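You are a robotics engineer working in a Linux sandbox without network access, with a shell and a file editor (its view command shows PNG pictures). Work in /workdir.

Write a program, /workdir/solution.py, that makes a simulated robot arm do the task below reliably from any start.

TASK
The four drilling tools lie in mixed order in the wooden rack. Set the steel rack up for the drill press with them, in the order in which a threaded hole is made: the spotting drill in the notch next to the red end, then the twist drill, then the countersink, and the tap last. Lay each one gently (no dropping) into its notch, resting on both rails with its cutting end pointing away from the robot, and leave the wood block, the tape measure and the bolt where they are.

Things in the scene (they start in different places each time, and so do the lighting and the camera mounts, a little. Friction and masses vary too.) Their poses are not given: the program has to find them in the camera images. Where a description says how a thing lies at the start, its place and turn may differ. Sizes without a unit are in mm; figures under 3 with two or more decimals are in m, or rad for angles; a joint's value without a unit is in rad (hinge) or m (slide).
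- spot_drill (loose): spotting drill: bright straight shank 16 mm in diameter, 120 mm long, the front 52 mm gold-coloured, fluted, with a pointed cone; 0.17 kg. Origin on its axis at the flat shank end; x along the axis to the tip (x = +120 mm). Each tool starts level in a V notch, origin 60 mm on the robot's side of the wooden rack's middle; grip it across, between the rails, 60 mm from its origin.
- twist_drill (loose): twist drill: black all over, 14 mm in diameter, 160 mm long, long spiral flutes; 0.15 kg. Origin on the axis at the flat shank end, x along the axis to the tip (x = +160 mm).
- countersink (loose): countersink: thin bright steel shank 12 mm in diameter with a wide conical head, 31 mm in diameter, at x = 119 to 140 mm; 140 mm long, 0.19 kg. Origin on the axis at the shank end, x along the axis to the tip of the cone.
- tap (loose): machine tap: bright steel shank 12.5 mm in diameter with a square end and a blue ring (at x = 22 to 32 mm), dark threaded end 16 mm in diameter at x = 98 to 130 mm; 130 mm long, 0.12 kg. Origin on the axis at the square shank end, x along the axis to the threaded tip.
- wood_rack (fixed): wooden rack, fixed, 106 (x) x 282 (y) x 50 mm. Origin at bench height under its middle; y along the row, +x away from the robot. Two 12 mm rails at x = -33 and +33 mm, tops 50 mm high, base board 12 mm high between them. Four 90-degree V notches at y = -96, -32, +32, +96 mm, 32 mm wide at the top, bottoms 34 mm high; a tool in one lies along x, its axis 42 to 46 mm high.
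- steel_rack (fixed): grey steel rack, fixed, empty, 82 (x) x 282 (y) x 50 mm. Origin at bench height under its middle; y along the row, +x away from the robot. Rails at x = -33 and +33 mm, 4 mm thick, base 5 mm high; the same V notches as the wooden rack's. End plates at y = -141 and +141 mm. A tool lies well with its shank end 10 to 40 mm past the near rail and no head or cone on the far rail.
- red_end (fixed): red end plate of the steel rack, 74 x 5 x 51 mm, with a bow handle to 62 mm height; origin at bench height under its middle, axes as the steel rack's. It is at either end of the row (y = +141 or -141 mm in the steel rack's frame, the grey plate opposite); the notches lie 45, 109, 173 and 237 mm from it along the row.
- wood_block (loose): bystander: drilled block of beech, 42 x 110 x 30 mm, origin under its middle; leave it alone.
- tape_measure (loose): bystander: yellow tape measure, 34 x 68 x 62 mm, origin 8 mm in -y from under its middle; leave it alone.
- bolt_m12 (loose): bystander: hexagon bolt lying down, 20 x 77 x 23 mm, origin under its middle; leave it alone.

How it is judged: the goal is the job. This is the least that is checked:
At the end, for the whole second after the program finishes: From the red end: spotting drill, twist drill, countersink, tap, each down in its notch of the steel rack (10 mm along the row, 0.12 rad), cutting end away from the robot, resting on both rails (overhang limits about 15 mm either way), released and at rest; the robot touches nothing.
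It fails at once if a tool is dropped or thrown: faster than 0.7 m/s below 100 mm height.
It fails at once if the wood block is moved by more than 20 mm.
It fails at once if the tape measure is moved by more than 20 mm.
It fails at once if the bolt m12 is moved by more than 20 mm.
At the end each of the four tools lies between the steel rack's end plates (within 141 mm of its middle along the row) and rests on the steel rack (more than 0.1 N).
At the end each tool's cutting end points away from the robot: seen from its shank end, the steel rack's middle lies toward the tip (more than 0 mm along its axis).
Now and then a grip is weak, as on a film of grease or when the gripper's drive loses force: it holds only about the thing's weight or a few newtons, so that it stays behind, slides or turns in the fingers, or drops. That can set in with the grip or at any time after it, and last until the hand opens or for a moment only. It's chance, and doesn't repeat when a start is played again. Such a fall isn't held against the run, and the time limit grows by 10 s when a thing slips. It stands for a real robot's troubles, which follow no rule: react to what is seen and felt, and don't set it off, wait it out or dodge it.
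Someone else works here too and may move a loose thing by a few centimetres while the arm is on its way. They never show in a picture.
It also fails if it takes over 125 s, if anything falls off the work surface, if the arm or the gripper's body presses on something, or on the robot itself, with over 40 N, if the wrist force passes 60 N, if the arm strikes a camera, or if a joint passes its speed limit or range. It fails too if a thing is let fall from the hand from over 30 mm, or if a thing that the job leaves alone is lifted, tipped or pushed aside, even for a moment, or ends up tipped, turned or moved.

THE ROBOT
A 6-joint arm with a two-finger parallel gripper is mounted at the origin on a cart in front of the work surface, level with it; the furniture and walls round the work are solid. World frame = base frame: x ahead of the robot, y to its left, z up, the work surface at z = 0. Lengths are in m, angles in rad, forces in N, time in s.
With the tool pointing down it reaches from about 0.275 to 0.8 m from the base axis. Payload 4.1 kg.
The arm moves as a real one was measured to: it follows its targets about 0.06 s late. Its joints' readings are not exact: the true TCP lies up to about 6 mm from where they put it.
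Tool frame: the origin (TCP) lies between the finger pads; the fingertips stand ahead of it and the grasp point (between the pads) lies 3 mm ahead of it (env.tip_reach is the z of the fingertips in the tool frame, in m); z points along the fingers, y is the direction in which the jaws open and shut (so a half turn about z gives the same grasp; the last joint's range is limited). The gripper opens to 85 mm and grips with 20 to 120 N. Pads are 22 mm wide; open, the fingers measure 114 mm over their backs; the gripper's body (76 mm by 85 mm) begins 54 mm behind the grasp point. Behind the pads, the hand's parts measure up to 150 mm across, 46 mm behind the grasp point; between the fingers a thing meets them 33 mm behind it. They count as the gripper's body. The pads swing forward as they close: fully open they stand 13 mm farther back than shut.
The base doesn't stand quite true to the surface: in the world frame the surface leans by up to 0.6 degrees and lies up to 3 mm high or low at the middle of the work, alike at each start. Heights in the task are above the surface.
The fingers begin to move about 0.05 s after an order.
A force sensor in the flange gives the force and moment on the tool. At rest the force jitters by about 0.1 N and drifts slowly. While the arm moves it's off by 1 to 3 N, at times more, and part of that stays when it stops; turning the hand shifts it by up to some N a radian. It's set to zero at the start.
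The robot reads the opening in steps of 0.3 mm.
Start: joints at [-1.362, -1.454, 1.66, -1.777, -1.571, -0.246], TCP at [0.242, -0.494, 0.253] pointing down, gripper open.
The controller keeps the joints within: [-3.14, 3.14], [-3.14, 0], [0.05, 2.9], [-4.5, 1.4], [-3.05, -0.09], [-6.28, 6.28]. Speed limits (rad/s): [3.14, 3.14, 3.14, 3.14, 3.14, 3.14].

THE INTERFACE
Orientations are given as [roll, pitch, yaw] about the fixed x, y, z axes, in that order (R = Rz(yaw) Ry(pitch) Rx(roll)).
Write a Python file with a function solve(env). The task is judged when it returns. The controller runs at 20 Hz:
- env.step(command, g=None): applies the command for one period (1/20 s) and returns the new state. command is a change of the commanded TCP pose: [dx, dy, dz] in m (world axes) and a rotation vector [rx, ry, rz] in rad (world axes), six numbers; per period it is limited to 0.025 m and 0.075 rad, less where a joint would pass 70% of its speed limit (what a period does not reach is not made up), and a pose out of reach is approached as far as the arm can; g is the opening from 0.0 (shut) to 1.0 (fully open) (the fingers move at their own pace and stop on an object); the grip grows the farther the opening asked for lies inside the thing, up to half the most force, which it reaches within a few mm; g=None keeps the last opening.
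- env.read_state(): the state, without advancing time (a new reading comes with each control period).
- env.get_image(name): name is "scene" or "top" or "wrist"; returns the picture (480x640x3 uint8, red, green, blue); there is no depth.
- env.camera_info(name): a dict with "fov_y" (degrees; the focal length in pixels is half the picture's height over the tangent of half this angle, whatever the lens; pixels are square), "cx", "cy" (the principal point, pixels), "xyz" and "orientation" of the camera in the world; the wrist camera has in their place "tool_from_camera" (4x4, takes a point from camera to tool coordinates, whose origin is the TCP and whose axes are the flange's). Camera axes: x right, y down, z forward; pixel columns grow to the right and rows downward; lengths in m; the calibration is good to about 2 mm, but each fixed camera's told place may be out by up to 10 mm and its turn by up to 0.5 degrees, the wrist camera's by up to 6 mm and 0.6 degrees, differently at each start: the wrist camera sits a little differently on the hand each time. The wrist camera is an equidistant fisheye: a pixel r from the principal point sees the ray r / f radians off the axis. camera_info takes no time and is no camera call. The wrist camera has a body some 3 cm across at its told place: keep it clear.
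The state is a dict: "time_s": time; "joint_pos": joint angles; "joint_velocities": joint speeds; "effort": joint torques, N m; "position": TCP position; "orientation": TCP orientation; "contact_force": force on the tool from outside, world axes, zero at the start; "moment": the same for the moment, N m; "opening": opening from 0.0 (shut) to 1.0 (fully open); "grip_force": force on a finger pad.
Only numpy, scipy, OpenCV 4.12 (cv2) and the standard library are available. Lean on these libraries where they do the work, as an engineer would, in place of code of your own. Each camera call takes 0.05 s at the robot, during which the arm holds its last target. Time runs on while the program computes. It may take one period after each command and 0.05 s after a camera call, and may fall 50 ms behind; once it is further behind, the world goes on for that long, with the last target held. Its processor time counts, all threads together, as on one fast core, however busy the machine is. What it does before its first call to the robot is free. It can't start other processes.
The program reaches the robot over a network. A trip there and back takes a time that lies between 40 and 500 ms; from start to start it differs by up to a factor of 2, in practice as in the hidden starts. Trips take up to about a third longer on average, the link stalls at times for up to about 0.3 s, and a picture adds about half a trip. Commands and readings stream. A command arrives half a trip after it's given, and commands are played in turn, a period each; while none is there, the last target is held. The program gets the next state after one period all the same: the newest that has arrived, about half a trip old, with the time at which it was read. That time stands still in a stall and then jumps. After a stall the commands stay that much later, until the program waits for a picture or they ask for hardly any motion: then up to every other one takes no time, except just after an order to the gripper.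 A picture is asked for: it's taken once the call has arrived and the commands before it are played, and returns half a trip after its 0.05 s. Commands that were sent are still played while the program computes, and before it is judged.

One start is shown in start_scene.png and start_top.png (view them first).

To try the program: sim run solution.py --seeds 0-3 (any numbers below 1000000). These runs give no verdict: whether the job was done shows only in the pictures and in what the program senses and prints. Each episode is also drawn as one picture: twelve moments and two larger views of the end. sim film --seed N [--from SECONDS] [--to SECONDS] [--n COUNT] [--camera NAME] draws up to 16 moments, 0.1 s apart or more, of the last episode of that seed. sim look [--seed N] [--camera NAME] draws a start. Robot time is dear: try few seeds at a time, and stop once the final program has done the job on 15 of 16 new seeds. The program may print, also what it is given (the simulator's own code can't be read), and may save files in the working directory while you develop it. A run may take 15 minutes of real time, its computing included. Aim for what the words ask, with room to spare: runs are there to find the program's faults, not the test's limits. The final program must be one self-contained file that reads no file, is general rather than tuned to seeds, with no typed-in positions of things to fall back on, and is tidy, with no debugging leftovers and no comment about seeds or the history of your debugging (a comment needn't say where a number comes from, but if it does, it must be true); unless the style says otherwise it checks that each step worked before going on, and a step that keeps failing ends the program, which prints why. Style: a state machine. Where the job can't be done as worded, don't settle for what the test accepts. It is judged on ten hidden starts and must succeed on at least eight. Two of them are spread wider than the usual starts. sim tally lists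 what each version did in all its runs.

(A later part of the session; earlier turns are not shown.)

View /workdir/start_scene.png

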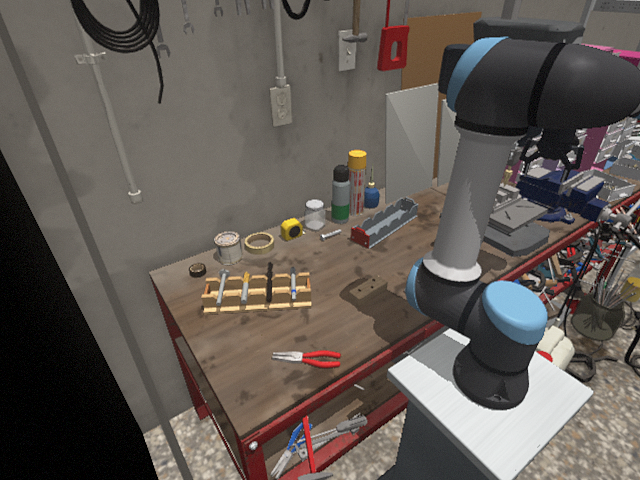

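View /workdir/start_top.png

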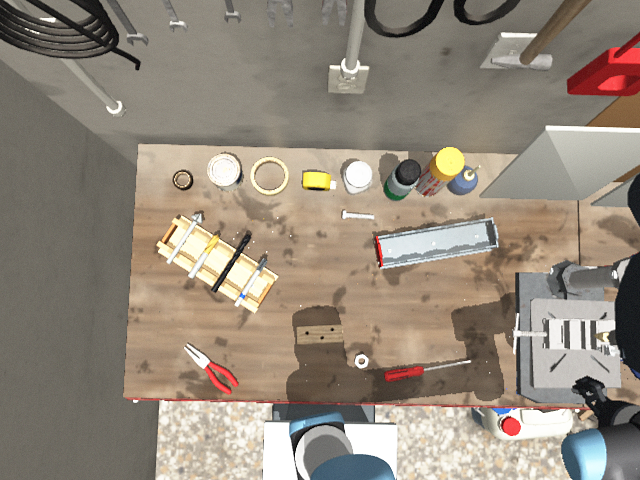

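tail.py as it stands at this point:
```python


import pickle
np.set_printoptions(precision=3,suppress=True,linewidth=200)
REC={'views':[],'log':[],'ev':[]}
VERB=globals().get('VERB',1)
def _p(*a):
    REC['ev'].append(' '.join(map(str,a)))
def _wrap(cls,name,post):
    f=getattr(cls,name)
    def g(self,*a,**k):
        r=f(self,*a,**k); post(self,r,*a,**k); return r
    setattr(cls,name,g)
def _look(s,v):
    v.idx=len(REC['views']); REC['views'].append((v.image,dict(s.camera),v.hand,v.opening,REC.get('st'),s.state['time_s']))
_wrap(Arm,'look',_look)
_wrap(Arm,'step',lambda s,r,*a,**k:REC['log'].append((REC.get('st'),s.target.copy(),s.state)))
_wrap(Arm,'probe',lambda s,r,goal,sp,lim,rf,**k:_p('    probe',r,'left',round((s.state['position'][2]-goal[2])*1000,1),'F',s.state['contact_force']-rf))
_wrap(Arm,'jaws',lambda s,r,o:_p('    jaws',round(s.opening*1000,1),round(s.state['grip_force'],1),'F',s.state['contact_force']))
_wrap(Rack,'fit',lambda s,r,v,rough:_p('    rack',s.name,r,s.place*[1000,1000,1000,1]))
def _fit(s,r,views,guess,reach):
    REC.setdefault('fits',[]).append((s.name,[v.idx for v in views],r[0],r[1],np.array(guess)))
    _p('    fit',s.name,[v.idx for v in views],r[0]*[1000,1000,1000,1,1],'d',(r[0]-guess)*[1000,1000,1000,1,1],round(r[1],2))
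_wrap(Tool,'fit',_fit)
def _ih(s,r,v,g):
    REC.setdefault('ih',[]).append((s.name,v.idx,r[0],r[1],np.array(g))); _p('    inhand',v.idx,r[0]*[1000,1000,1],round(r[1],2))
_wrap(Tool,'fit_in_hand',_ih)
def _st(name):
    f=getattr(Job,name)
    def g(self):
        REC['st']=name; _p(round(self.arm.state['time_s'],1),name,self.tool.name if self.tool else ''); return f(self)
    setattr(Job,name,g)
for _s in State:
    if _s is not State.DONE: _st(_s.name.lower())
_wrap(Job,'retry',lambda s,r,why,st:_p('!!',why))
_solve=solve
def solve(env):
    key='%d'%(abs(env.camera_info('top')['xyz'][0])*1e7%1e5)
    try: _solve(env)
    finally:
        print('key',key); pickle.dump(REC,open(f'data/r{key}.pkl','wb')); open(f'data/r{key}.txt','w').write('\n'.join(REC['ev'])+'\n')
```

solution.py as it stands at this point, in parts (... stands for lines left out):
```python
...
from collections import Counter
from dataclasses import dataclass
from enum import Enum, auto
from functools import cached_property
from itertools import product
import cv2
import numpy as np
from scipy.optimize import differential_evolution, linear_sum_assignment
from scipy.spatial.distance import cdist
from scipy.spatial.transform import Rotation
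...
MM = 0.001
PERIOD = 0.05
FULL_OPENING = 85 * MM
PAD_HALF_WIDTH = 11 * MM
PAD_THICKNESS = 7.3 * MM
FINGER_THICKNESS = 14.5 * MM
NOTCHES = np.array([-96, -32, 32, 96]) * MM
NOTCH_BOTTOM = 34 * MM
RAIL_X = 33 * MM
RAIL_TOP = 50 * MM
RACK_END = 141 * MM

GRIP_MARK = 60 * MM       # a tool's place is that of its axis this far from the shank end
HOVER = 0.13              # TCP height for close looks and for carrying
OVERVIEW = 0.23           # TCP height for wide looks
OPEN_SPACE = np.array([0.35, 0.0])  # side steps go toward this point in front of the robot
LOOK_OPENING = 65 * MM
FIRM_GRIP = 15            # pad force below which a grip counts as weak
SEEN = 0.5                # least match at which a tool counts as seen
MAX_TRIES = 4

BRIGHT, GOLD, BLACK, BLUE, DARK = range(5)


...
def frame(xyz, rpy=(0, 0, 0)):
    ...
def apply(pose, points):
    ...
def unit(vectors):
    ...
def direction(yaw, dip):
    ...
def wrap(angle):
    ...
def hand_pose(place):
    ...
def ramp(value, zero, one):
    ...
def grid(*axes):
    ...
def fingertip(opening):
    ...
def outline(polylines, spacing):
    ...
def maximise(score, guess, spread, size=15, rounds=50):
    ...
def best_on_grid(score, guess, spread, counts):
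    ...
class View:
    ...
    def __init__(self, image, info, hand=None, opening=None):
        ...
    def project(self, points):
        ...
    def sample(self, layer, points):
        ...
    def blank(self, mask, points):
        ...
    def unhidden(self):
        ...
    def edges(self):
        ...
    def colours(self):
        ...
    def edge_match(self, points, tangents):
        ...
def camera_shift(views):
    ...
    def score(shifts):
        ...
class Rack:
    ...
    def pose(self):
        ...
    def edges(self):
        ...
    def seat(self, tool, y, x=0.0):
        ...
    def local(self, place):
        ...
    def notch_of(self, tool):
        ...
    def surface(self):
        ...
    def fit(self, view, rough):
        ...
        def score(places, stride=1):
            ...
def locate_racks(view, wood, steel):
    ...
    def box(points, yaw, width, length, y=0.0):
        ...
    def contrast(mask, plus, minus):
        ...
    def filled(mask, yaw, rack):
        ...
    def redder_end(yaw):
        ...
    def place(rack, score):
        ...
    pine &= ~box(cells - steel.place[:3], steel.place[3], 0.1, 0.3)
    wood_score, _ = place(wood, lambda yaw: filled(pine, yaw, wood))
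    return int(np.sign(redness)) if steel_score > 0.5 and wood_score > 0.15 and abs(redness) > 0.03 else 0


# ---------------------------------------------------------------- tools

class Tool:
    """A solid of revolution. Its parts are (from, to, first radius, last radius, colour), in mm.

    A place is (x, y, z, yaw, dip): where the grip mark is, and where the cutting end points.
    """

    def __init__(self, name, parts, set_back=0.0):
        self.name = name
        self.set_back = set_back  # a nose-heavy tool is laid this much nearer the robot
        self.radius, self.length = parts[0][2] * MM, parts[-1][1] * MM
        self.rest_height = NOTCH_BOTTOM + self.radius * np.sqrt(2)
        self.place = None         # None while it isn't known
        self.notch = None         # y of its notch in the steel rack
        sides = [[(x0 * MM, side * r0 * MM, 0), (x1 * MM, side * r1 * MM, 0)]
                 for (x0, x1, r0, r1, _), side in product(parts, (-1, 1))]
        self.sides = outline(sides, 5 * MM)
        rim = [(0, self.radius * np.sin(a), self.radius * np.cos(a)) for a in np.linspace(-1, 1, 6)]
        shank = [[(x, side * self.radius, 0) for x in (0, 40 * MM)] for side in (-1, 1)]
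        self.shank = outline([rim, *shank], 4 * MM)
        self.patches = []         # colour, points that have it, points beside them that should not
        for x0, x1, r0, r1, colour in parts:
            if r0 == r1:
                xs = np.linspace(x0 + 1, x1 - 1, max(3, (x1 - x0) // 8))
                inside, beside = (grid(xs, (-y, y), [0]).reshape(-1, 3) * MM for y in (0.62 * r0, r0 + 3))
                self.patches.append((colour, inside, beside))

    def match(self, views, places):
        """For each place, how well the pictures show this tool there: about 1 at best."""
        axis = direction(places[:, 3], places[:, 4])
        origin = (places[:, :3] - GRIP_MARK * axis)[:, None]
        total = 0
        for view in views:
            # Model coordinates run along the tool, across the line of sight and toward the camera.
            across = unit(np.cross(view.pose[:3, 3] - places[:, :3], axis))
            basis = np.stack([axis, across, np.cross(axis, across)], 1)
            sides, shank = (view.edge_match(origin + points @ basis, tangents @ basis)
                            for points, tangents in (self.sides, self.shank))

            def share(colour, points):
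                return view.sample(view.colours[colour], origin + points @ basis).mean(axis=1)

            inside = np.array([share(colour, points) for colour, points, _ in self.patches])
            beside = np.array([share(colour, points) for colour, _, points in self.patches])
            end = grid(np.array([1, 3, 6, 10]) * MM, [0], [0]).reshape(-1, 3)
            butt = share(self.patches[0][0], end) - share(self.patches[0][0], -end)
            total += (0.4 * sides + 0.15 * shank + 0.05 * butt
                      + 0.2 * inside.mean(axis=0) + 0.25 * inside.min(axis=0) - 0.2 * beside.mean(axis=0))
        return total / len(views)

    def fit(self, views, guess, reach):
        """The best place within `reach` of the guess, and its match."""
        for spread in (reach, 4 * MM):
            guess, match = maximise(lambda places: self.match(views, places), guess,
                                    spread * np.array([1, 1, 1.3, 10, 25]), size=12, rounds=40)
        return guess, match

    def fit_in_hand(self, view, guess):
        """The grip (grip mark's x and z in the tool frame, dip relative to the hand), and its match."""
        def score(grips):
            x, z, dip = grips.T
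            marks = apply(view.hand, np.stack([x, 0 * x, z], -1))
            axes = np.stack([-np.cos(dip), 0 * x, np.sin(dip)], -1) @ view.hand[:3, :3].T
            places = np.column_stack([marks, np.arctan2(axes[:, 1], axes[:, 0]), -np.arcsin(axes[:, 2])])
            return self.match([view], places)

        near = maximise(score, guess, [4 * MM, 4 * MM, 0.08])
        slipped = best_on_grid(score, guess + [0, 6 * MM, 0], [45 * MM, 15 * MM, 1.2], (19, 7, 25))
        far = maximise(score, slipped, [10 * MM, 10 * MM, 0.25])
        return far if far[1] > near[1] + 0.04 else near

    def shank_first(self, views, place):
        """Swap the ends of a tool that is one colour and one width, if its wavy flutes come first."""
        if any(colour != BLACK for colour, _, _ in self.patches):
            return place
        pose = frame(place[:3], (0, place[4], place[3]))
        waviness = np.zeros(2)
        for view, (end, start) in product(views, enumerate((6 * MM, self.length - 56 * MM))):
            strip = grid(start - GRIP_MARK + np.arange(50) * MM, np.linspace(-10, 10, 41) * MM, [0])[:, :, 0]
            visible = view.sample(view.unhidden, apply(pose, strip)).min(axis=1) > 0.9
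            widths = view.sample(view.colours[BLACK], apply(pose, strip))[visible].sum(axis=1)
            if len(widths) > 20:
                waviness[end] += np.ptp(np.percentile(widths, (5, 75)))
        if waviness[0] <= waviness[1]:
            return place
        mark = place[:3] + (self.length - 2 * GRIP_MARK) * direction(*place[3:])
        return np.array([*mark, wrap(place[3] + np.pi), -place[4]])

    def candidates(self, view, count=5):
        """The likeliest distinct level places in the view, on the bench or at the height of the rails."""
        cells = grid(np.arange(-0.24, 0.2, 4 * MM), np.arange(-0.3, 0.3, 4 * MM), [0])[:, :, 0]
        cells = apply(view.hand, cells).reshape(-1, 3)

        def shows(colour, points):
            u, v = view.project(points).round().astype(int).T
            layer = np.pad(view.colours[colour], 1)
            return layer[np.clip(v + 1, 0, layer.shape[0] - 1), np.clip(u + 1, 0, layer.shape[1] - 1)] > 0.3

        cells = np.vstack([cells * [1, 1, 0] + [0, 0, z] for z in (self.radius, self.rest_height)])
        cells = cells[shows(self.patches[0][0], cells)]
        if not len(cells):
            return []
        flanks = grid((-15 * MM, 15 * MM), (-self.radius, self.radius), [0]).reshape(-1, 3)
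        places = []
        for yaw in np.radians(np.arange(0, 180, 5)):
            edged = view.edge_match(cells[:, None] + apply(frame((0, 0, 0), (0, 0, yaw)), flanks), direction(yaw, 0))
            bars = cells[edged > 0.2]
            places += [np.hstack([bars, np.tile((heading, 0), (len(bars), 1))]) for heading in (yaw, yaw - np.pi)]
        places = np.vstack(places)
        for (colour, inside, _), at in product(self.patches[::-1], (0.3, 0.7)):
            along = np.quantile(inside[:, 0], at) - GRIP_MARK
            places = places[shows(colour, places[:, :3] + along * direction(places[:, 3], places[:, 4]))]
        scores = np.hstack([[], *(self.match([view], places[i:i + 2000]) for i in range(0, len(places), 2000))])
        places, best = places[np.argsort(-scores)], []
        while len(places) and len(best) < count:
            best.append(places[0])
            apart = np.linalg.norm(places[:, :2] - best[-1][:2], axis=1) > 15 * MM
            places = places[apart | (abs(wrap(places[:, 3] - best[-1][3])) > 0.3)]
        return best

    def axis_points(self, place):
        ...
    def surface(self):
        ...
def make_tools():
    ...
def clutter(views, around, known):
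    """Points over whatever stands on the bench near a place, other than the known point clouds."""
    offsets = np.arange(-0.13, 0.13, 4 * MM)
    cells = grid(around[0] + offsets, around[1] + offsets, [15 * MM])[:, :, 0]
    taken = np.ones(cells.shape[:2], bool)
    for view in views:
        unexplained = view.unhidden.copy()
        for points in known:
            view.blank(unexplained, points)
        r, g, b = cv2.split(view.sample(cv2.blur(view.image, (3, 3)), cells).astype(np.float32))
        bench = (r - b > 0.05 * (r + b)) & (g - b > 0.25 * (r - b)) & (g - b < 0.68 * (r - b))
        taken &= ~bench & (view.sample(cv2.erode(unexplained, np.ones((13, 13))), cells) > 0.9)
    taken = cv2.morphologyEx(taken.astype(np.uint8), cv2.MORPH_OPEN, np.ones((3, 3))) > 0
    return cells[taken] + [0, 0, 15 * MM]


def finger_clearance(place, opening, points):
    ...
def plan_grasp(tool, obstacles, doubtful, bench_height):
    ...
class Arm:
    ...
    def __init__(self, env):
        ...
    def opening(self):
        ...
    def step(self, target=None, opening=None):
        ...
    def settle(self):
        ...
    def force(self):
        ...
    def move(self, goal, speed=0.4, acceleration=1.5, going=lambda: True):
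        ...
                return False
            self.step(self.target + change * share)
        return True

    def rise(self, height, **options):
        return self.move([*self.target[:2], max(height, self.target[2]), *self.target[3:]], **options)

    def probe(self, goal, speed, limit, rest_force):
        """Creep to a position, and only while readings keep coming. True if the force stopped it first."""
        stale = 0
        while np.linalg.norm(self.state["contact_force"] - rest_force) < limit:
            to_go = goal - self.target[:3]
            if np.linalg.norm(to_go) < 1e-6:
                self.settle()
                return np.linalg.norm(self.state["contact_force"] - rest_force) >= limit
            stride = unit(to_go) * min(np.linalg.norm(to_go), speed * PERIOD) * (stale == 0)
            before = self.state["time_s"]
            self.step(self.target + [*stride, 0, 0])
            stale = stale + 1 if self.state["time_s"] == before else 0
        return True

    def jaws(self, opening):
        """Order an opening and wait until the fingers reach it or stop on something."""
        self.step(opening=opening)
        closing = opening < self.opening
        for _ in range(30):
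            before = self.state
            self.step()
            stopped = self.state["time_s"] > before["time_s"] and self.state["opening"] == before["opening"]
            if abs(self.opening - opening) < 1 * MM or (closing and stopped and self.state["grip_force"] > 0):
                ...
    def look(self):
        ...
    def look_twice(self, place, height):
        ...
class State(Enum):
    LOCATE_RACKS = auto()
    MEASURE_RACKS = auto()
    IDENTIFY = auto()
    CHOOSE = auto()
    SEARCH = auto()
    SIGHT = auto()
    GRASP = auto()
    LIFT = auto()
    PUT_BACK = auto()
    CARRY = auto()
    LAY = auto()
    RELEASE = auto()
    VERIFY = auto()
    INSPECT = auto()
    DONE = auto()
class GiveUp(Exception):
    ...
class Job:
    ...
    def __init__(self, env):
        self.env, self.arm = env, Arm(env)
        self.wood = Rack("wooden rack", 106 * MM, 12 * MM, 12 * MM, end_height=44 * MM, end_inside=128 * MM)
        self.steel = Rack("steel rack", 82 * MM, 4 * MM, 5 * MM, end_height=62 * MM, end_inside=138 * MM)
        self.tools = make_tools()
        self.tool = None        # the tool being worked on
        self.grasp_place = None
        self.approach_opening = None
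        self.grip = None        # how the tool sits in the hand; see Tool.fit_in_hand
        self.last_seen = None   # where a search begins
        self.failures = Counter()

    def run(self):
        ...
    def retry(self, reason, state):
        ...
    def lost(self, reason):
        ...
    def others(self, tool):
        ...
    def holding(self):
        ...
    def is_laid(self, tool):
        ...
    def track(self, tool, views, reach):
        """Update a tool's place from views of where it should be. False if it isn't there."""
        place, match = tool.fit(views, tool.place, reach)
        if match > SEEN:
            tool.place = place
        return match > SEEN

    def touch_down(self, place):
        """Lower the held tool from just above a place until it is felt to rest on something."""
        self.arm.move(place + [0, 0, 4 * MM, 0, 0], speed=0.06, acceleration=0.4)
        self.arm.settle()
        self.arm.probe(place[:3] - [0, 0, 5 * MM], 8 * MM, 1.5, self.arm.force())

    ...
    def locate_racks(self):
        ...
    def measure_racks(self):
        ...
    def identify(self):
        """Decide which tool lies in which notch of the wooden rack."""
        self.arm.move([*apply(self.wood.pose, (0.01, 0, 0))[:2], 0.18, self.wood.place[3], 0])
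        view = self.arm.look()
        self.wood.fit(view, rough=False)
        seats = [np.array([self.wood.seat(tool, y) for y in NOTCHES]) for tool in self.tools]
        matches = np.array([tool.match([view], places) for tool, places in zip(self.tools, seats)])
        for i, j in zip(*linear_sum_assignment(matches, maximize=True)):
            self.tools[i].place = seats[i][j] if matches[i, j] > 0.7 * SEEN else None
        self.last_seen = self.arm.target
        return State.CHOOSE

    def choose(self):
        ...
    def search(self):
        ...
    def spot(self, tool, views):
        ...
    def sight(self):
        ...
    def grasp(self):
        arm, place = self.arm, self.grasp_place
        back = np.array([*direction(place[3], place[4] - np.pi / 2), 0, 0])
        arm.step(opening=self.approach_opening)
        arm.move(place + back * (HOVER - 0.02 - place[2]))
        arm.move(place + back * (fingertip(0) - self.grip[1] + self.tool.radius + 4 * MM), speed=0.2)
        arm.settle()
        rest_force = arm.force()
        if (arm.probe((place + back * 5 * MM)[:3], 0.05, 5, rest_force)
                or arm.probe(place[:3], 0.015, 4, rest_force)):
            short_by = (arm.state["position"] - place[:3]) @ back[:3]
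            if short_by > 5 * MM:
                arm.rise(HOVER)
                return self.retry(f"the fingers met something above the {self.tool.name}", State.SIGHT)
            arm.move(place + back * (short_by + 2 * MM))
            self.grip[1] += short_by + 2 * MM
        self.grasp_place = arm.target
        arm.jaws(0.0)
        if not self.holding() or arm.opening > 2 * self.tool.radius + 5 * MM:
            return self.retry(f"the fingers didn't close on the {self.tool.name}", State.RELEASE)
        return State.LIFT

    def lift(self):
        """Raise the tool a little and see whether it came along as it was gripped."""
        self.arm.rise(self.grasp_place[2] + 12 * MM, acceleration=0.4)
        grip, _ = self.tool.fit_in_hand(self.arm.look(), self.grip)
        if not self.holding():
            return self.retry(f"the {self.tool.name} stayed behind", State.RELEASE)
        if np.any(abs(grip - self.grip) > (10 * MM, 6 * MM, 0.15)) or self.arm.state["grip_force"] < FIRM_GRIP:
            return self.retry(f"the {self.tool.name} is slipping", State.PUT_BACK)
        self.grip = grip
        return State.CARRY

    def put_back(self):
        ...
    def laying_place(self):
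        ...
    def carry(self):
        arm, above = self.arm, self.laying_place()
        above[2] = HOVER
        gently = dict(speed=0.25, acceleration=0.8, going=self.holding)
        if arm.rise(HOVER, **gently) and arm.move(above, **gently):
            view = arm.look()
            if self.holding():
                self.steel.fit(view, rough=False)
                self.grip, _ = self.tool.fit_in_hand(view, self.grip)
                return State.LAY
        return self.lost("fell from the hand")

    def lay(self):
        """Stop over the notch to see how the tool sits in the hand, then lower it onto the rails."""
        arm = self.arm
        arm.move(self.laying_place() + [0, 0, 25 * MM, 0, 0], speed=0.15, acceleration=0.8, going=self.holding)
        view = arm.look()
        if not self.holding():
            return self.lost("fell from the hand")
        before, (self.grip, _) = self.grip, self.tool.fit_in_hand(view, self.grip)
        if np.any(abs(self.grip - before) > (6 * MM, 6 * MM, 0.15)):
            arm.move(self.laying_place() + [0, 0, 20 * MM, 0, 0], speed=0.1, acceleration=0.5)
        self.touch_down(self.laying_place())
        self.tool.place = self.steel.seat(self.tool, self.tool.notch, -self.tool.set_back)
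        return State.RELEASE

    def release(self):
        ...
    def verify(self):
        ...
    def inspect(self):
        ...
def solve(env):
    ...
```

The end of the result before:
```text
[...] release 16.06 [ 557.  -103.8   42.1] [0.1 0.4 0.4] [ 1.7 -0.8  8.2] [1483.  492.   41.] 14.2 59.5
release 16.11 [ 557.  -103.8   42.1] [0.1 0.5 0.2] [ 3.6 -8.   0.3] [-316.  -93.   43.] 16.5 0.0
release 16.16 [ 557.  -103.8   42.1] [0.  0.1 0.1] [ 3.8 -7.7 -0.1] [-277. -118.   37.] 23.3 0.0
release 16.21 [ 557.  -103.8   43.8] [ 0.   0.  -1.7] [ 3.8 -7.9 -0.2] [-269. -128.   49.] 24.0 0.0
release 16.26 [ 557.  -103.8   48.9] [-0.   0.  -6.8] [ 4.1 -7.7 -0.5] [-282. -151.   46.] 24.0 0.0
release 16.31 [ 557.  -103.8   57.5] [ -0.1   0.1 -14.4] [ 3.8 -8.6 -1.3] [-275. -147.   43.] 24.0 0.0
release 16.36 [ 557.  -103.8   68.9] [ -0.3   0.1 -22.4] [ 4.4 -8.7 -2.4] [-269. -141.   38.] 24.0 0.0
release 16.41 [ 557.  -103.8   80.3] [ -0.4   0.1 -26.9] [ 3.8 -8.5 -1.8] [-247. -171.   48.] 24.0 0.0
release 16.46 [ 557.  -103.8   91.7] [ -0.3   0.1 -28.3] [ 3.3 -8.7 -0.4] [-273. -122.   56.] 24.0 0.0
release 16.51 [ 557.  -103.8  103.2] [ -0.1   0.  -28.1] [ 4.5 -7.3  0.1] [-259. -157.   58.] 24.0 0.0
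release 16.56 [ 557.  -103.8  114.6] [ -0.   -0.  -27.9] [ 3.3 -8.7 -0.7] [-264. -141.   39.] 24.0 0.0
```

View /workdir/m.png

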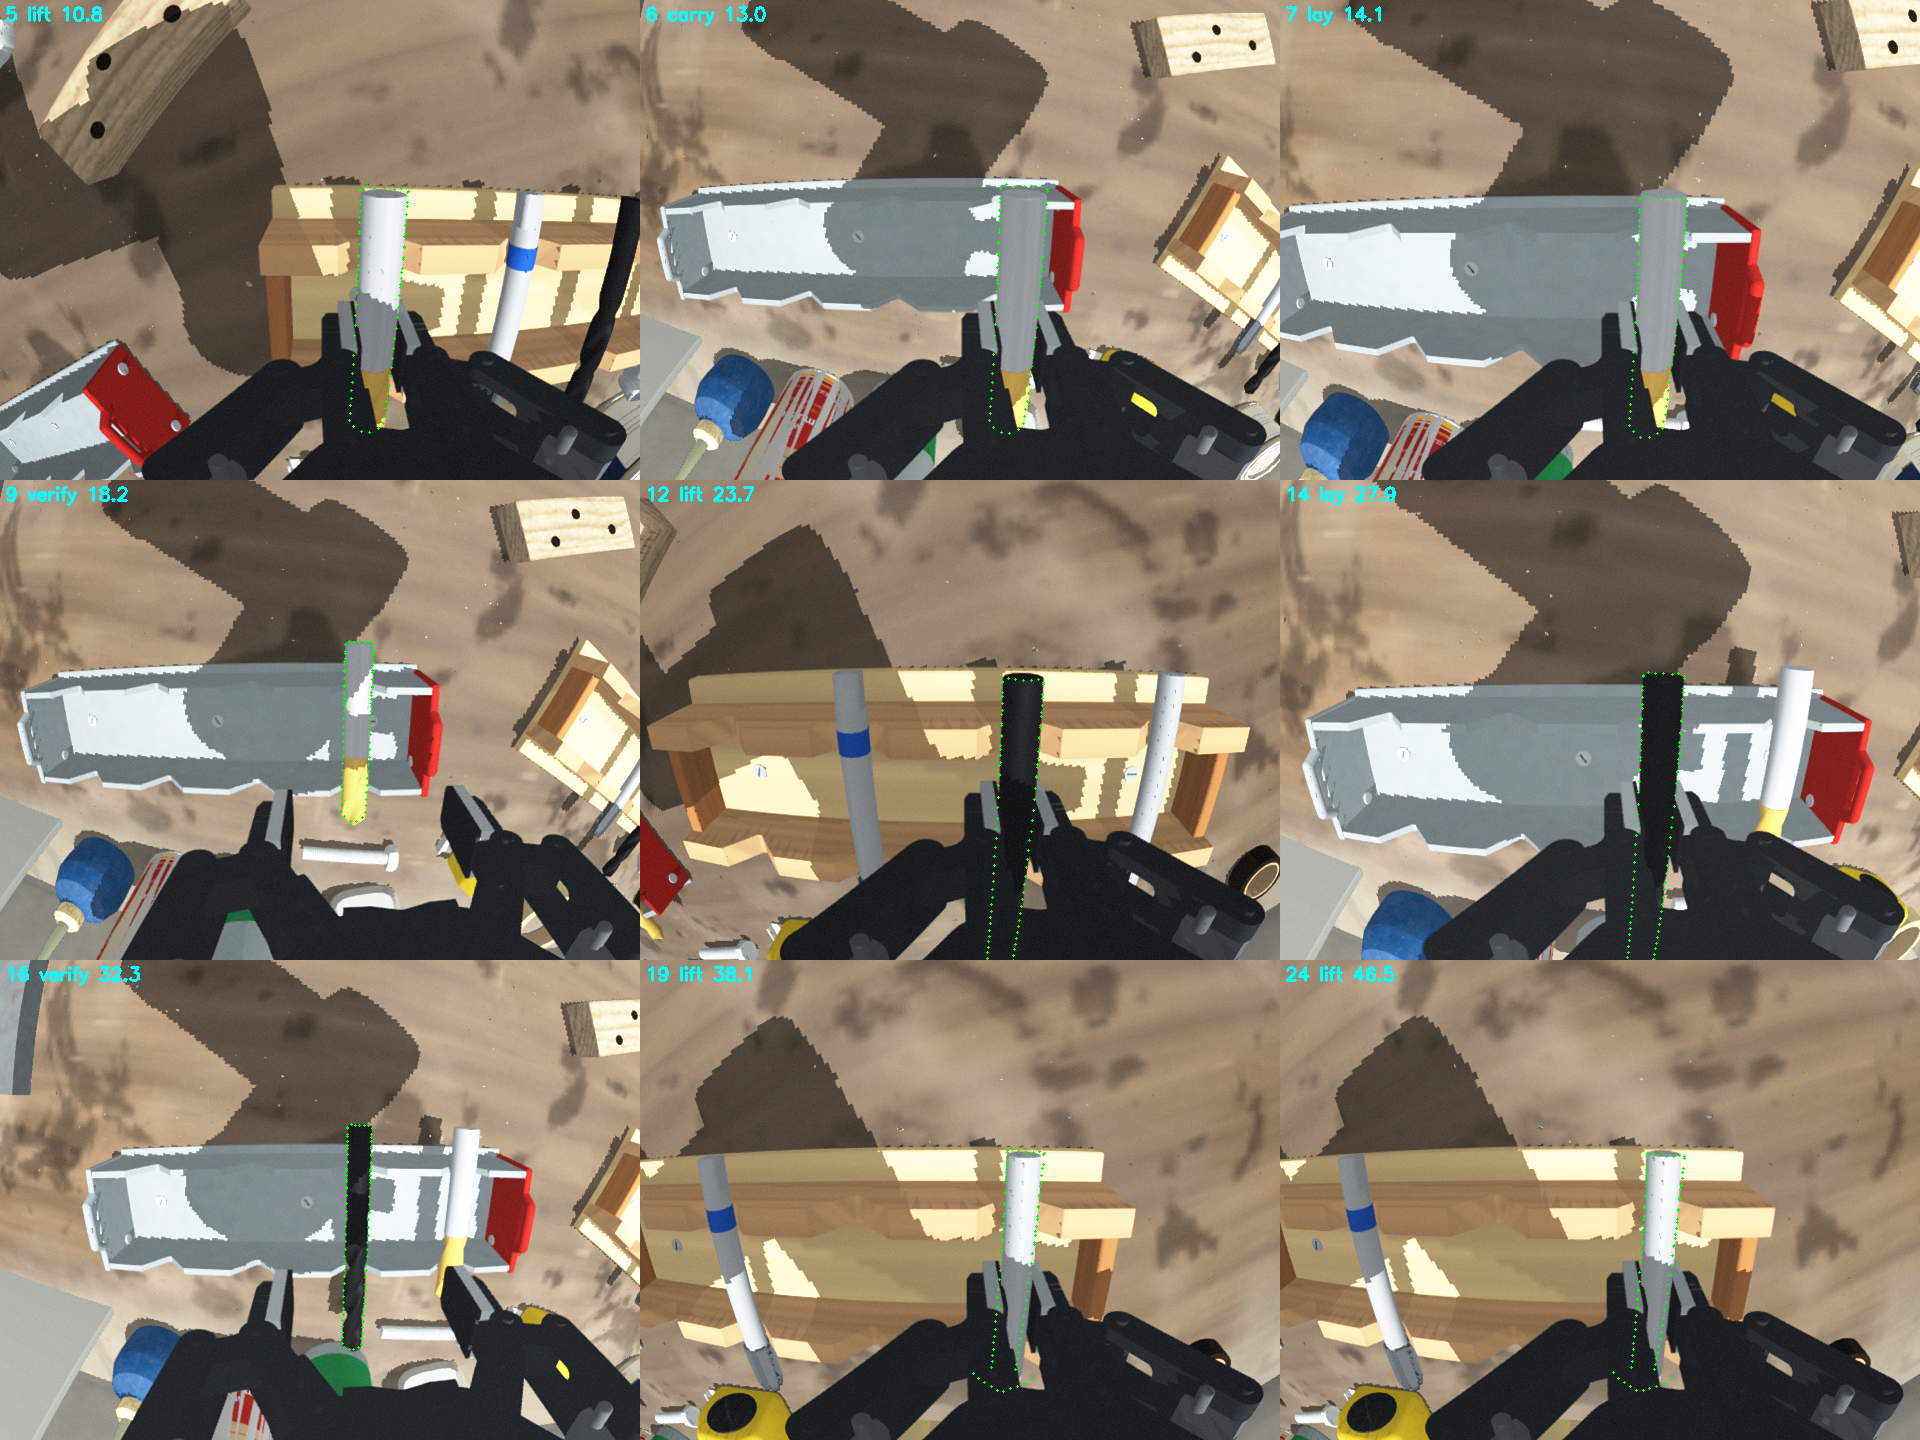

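```bash
cd /workdir; python3 - <<'E'
s=open('solution.py').read()
a=s.index('    def fit_in_hand'); b=s.index('    def shank_first')
s=s[:a]+'''    def slipped_grip(self, view, grip):
        """How the tool sits in the hand if its shank shows it has left the given grip, else None.

        A grip is the grip mark's x and z in the tool frame, and the tool's dip relative to the hand.
        """
        clear_of_pads = PAD_HALF_WIDTH + 6 * MM
        if GRIP_MARK + grip[0] < clear_of_pads + 15 * MM:
            return None
        layer = view.colours[self.patches[0][0]]
        flanks = grid(np.linspace(0.05, 1, 12), (-self.radius, self.radius), [0]).reshape(-1, 3)

        def score(grips):
            x, z, dip = grips.T
            axis = np.stack([-np.cos(dip), 0 * x, np.sin(dip)], -1) @ view.hand[:3, :3].T
            origin, basis = sight_frames(view, apply(view.hand, np.stack([x, 0 * x, z], -1)), axis)
            free = np.maximum(GRIP_MARK + x - clear_of_pads, 15 * MM)
            points = flanks * np.stack([free, 1 + 0 * x, 0 * x], -1)[:, None]
            inside, beside, beyond = (view.sample(layer, origin + p @ basis).mean(axis=1)
                                      for p in (points * [1, 0.6, 0], points * [1, 1.4, 0], -END_SAMPLES))
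            slip = np.linalg.norm((grips - grip) / (40 * MM, 12 * MM, 1), axis=1)
            return (0.6 * view.edge_match(origin + points @ basis, axis[:, None])
                    + 0.15 * view.edge_match(origin + self.rim[0] @ basis, self.rim[1] @ basis)
                    + 0.3 * inside - 0.1 * beside - 0.15 * beyond - 0.05 * slip)

        tolerance = np.array([5 * MM, 4 * MM, 0.08])
        _, stayed = maximise(score, grip, tolerance, size=10)
        guess = best_on_grid(score, [grip[0], 9 * MM, 0], [36 * MM, 9 * MM, 1.2], (25, 4, 41))
        found, moved = maximise(score, guess, [8 * MM, 8 * MM, 0.2])
        return found if moved > stayed + 0.05 and np.any(abs(found - grip) > 1.5 * tolerance) else None

'''+s[b:]
s=s.replace('''        rim = [(0, self.radius * np.sin(a), self.radius * np.cos(a)) for a in np.linspace(-1, 1, 6)]
        shank = [[(x, side * self.radius, 0) for x in (0, 40 * MM)] for side in (-1, 1)]
        self.shank = outline([rim, *shank], 4 * MM)
''','''        arc = np.array([(0, np.sin(a), np.cos(a)) for a in np.linspace(-0.9, 0.9, 5)]) * self.radius
        self.rim = outline([arc, -arc], 5 * MM)
''')
s=s.replace('''        origin = (places[:, :3] - GRIP_MARK * axis)[:, None]
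        total = 0
        for view in views:
            # Model coordinates run along the tool, across the line of sight and toward the camera.
            across = unit(np.cross(view.pose[:3, 3] - places[:, :3], axis))
            basis = np.stack([axis, across, np.cross(axis, across)], 1)
            sides, shank = (view.edge_match(origin + points @ basis, tangents @ basis)
                            for points, tangents in (self.sides, self.shank))
''','''        total = 0
        for view in views:
            origin, basis = sight_frames(view, places[:, :3], axis)
            sides, rim = (view.edge_match(origin + points @ basis, tangents @ basis)
                          for points, tangents in (self.sides, self.rim))
''').replace('''            end = grid(np.array([1, 3, 6, 10]) * MM, [0], [0]).reshape(-1, 3)
            butt = share(self.patches[0][0], end) - share(self.patches[0][0], -end)
''','''            butt = share(self.patches[0][0], END_SAMPLES) - share(self.patches[0][0], -END_SAMPLES)
''').replace("0.4 * sides + 0.15 * shank + 0.05 * butt","0.5 * sides + 0.05 * rim + 0.05 * butt").replace("self.patches[0][0]","self.shank_colour")
s=s.replace('''        self.rest_height =''','''        self.shank_colour = parts[0][4]
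        self.rest_height =''')
s=s.replace('''class Tool:''','''END_SAMPLES = np.outer([2, 4, 7, 10], [MM, 0, 0])


def sight_frames(view, marks, axes):
    """Per tool pose, its shank end and axes along the tool, across the line of sight and toward the camera."""
    across = unit(np.cross(view.pose[:3, 3] - marks, axes))
    return (marks - GRIP_MARK * axes)[:, None], np.stack([axes, across, np.cross(axes, across)], 1)


class Tool:''')
s=s.replace("see Tool.fit_in_hand","see Tool.slipped_grip")
a=s.index('    def probe'); b=s.index('    def jaws')
s=s[:a]+'''    def probe(self, goal, speed, limit, rest_force):
        """Creep to a position, slowing near it. Returns the force that stopped the hand, or None."""
        fresh, waited = True, 0
        while waited < 4:
            felt = self.state["contact_force"] - rest_force
            if np.linalg.norm(felt) > limit:
                self.step(np.array([*self.state["position"], *self.target[3:]]))  # takes back the target's lead
                return felt
            to_go = np.linalg.norm(goal - self.target[:3])
            pace = np.interp(to_go, (9 * MM, 22 * MM), (CREEP, speed))
            stride = unit(goal - self.target[:3]) * min(to_go, pace * PERIOD) * fresh
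            before = self.state["time_s"]
            self.step(self.target + [*stride, 0, 0])
            fresh = self.state["time_s"] > before  # without new readings the hand stands still
            waited += fresh and to_go < 1e-6
        return None

'''+s[b:]
s=s.replace("FIRM_GRIP =","CREEP = 8 * MM            # speed where contact is expected\nFIRM_GRIP =",1)
a=s.index('    def touch_down'); b=s.index('    # States')
s=s[:a]+'''    def has_slipped(self, view):
        """Whether the tool has moved in the hand; if so, its grip is brought up to date."""
        grip = self.tool.slipped_grip(view, self.grip)
        if grip is not None:
            self.grip = grip
        return grip is not None

    def touch_down(self, place):
        """Lower the held tool by feel until it rests in the bottom of its notch. False if it stays high."""
        arm = self.arm
        rest_force, across = arm.force(), direction(place[3] + np.pi / 2, 0)
        goal = place[:3] - [0, 0, 4 * MM]
        felt = arm.probe(goal, 0.03, 2.5, rest_force)
        for _ in range(5):
            if felt is None or abs(felt @ across) < 0.45 * felt[2]:
                break
            # One flank of the V pushes sideways: give way, toward the bottom.
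            nudge = np.copysign(0.7 * MM, felt @ across) * across
            goal += nudge
            arm.step(arm.target + [*nudge, 0, 0])
            arm.force()
            arm.settle()
            felt = arm.probe(goal, CREEP, 2.5, rest_force)
        if arm.target[2] > place[2] + 3 * MM:
            # Only one end is down: ease the grip so that the rail can turn the tool level.
            arm.step(opening=arm.opening)
            arm.probe(goal + [0, 0, 4 * MM], CREEP, 18, rest_force)
        return arm.target[2] < place[2] + 12 * MM

'''+s[b:]
s=s.replace('''        rest_force = arm.force()
        if (arm.probe((place + back * 5 * MM)[:3], 0.05, 5, rest_force)
                or arm.probe(place[:3], 0.015, 4, rest_force)):
            short_by = (arm.state["position"] - place[:3]) @ back[:3]
''','''        in_notch = any(rack.notch_of(self.tool) is not None for rack in (self.wood, self.steel))
        if arm.probe(place[:3], 0.05 if in_notch else 0.012, 4, arm.force()) is not None:
            short_by = (arm.target - place) @ back
''')
s=s.replace('''        grip, _ = self.tool.fit_in_hand(self.arm.look(), self.grip)
''','''        view = self.arm.look()
''').replace('''np.any(abs(grip - self.grip) > (10 * MM, 6 * MM, 0.15)) or''','self.has_slipped(view) or').replace('''        self.grip = grip
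        return State.CARRY''','        return State.CARRY').replace('''                self.grip, _ = self.tool.fit_in_hand(view, self.grip)
''','''                self.has_slipped(view)
''').replace('''        before, (self.grip, _) = self.grip, self.tool.fit_in_hand(view, self.grip)
        if np.any(abs(self.grip - before) > (6 * MM, 6 * MM, 0.15)):
            arm.move(self.laying_place() + [0, 0, 20 * MM, 0, 0], speed=0.1, acceleration=0.5)
        self.touch_down(self.laying_place())
''','''        if self.has_slipped(view):
            arm.move(self.laying_place() + [0, 0, 25 * MM, 0, 0], speed=0.1, acceleration=0.5)
            arm.settle()
        if not self.touch_down(self.laying_place()):
            arm.jaws(0.0)
            return self.retry(f"the {self.tool.name} doesn't go down into its notch", State.CARRY)
''')
open('solution.py','w').write(s)
t=open('tail.py').read()
a=t.index('def _ih'); b=t.index('def _st')
t=t[:a]+'''def _ih(s,r,v,g):
    REC.setdefault('ih',[]).append((s.name,v.idx,np.array(g) if r is None else r,0,np.array(g))); _p('    inhand',v.idx,None if r is None else r*[1000,1000,1])
_wrap(Tool,'slipped_grip',_ih)
_pg=plan_grasp
def plan_grasp(t,o,d,h):
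    r=_pg(t,o,d,h); _p('    plan',len(d),r and (r[0]*[1000,1000,1000,1,1],r[1],r[2]*[1000,1000,1])); return r
'''+t[b:]
open('tail.py','w').write(t)
E
sed -i 's/t.shank/t.rim/' draw.py
cat > t8.py <<'E'
import sys,pickle
import solution
from solution import *
np.set_printoptions(precision=2,suppress=True,linewidth=200)
M=solution.maximise; L=[]
def mx(*a,**k): r=M(*a,**k); L.append(r); return r
solution.maximise=mx
T={t.name:t for t in make_tools()}
for key in sys.argv[1:]:
  R=pickle.load(open(f'data/r{key}.pkl','rb'))
  for n,k,g,m,g0 in R['ih']:
    v=View(*R['views'][k][:4]); L.clear(); r=T[n].slipped_grip(v,np.array([0,.003,0]) if key=='93473' else g0); print(key,n,k,r is not None,*[f'{p*[1e3,1e3,1]} {s:.2f}' for p,s in L])
E
python3 t8.py 93473
cat > t9.py <<'E'
import pickle
from solution import *
R=pickle.load(open('data/r93473.pkl','rb')); out=[]
for k in (2,4,18):
    v=View(*R['views'][k][:4]); o=cv2.resize(v.image[...,::-1],None,fx=2,fy=2); P=frame([.5496,.1827,-.0046],[0,0,-.331])
    for sg in(-1,1):
      for y,z,c in((.128,.012,(0,0,255)),(.128,.044,(0,255,0)),(.141,.044,(255,0,0))):
        for p in v.project(apply(P,[[x,sg*y,z] for x in np.linspace(-.027,.027,8)])): cv2.circle(o,tuple(int(round(2*x)) for x in p),1,c,-1)
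    out.append(o[300:760])
cv2.imwrite('m.png',np.vstack(out))
E
python3 t9.py
```

View /workdir/m.png

```text
93473 spotting drill 5 False [-0.18  4.92 -0.04] 0.82 [-0.2   4.95 -0.04] 0.82
93473 spotting drill 6 False [ 3.73  6.96 -0.  ] 0.59 [ 3.74  5.89 -0.02] 0.58
93473 spotting drill 7 False [-0.07  5.36 -0.03] 0.52 [-0.05  5.08 -0.04] 0.52
93473 twist drill 12 False [-1.44  6.26 -0.03] 0.89 [-1.41  6.19 -0.03] 0.89
93473 twist drill 13 False [-1.39  6.11 -0.03] 0.86 [-1.36  6.16 -0.03] 0.86
93473 twist drill 14 False [-0.83  4.67 -0.06] 0.79 [-0.83  4.68 -0.06] 0.79
93473 countersink 19 False [-0.58  4.39 -0.05] 0.77 [-0.52  4.62 -0.05] 0.76
93473 countersink 24 False [-0.19  4.56 -0.05] 0.76 [-0.21  4.42 -0.05] 0.76
93473 countersink 29 False [-0.41  5.52 -0.03] 0.75 [-0.36  4.76 -0.04] 0.75
93473 countersink 34 False [-0.42  5.47 -0.03] 0.76 [-0.4   5.41 -0.03] 0.76
```

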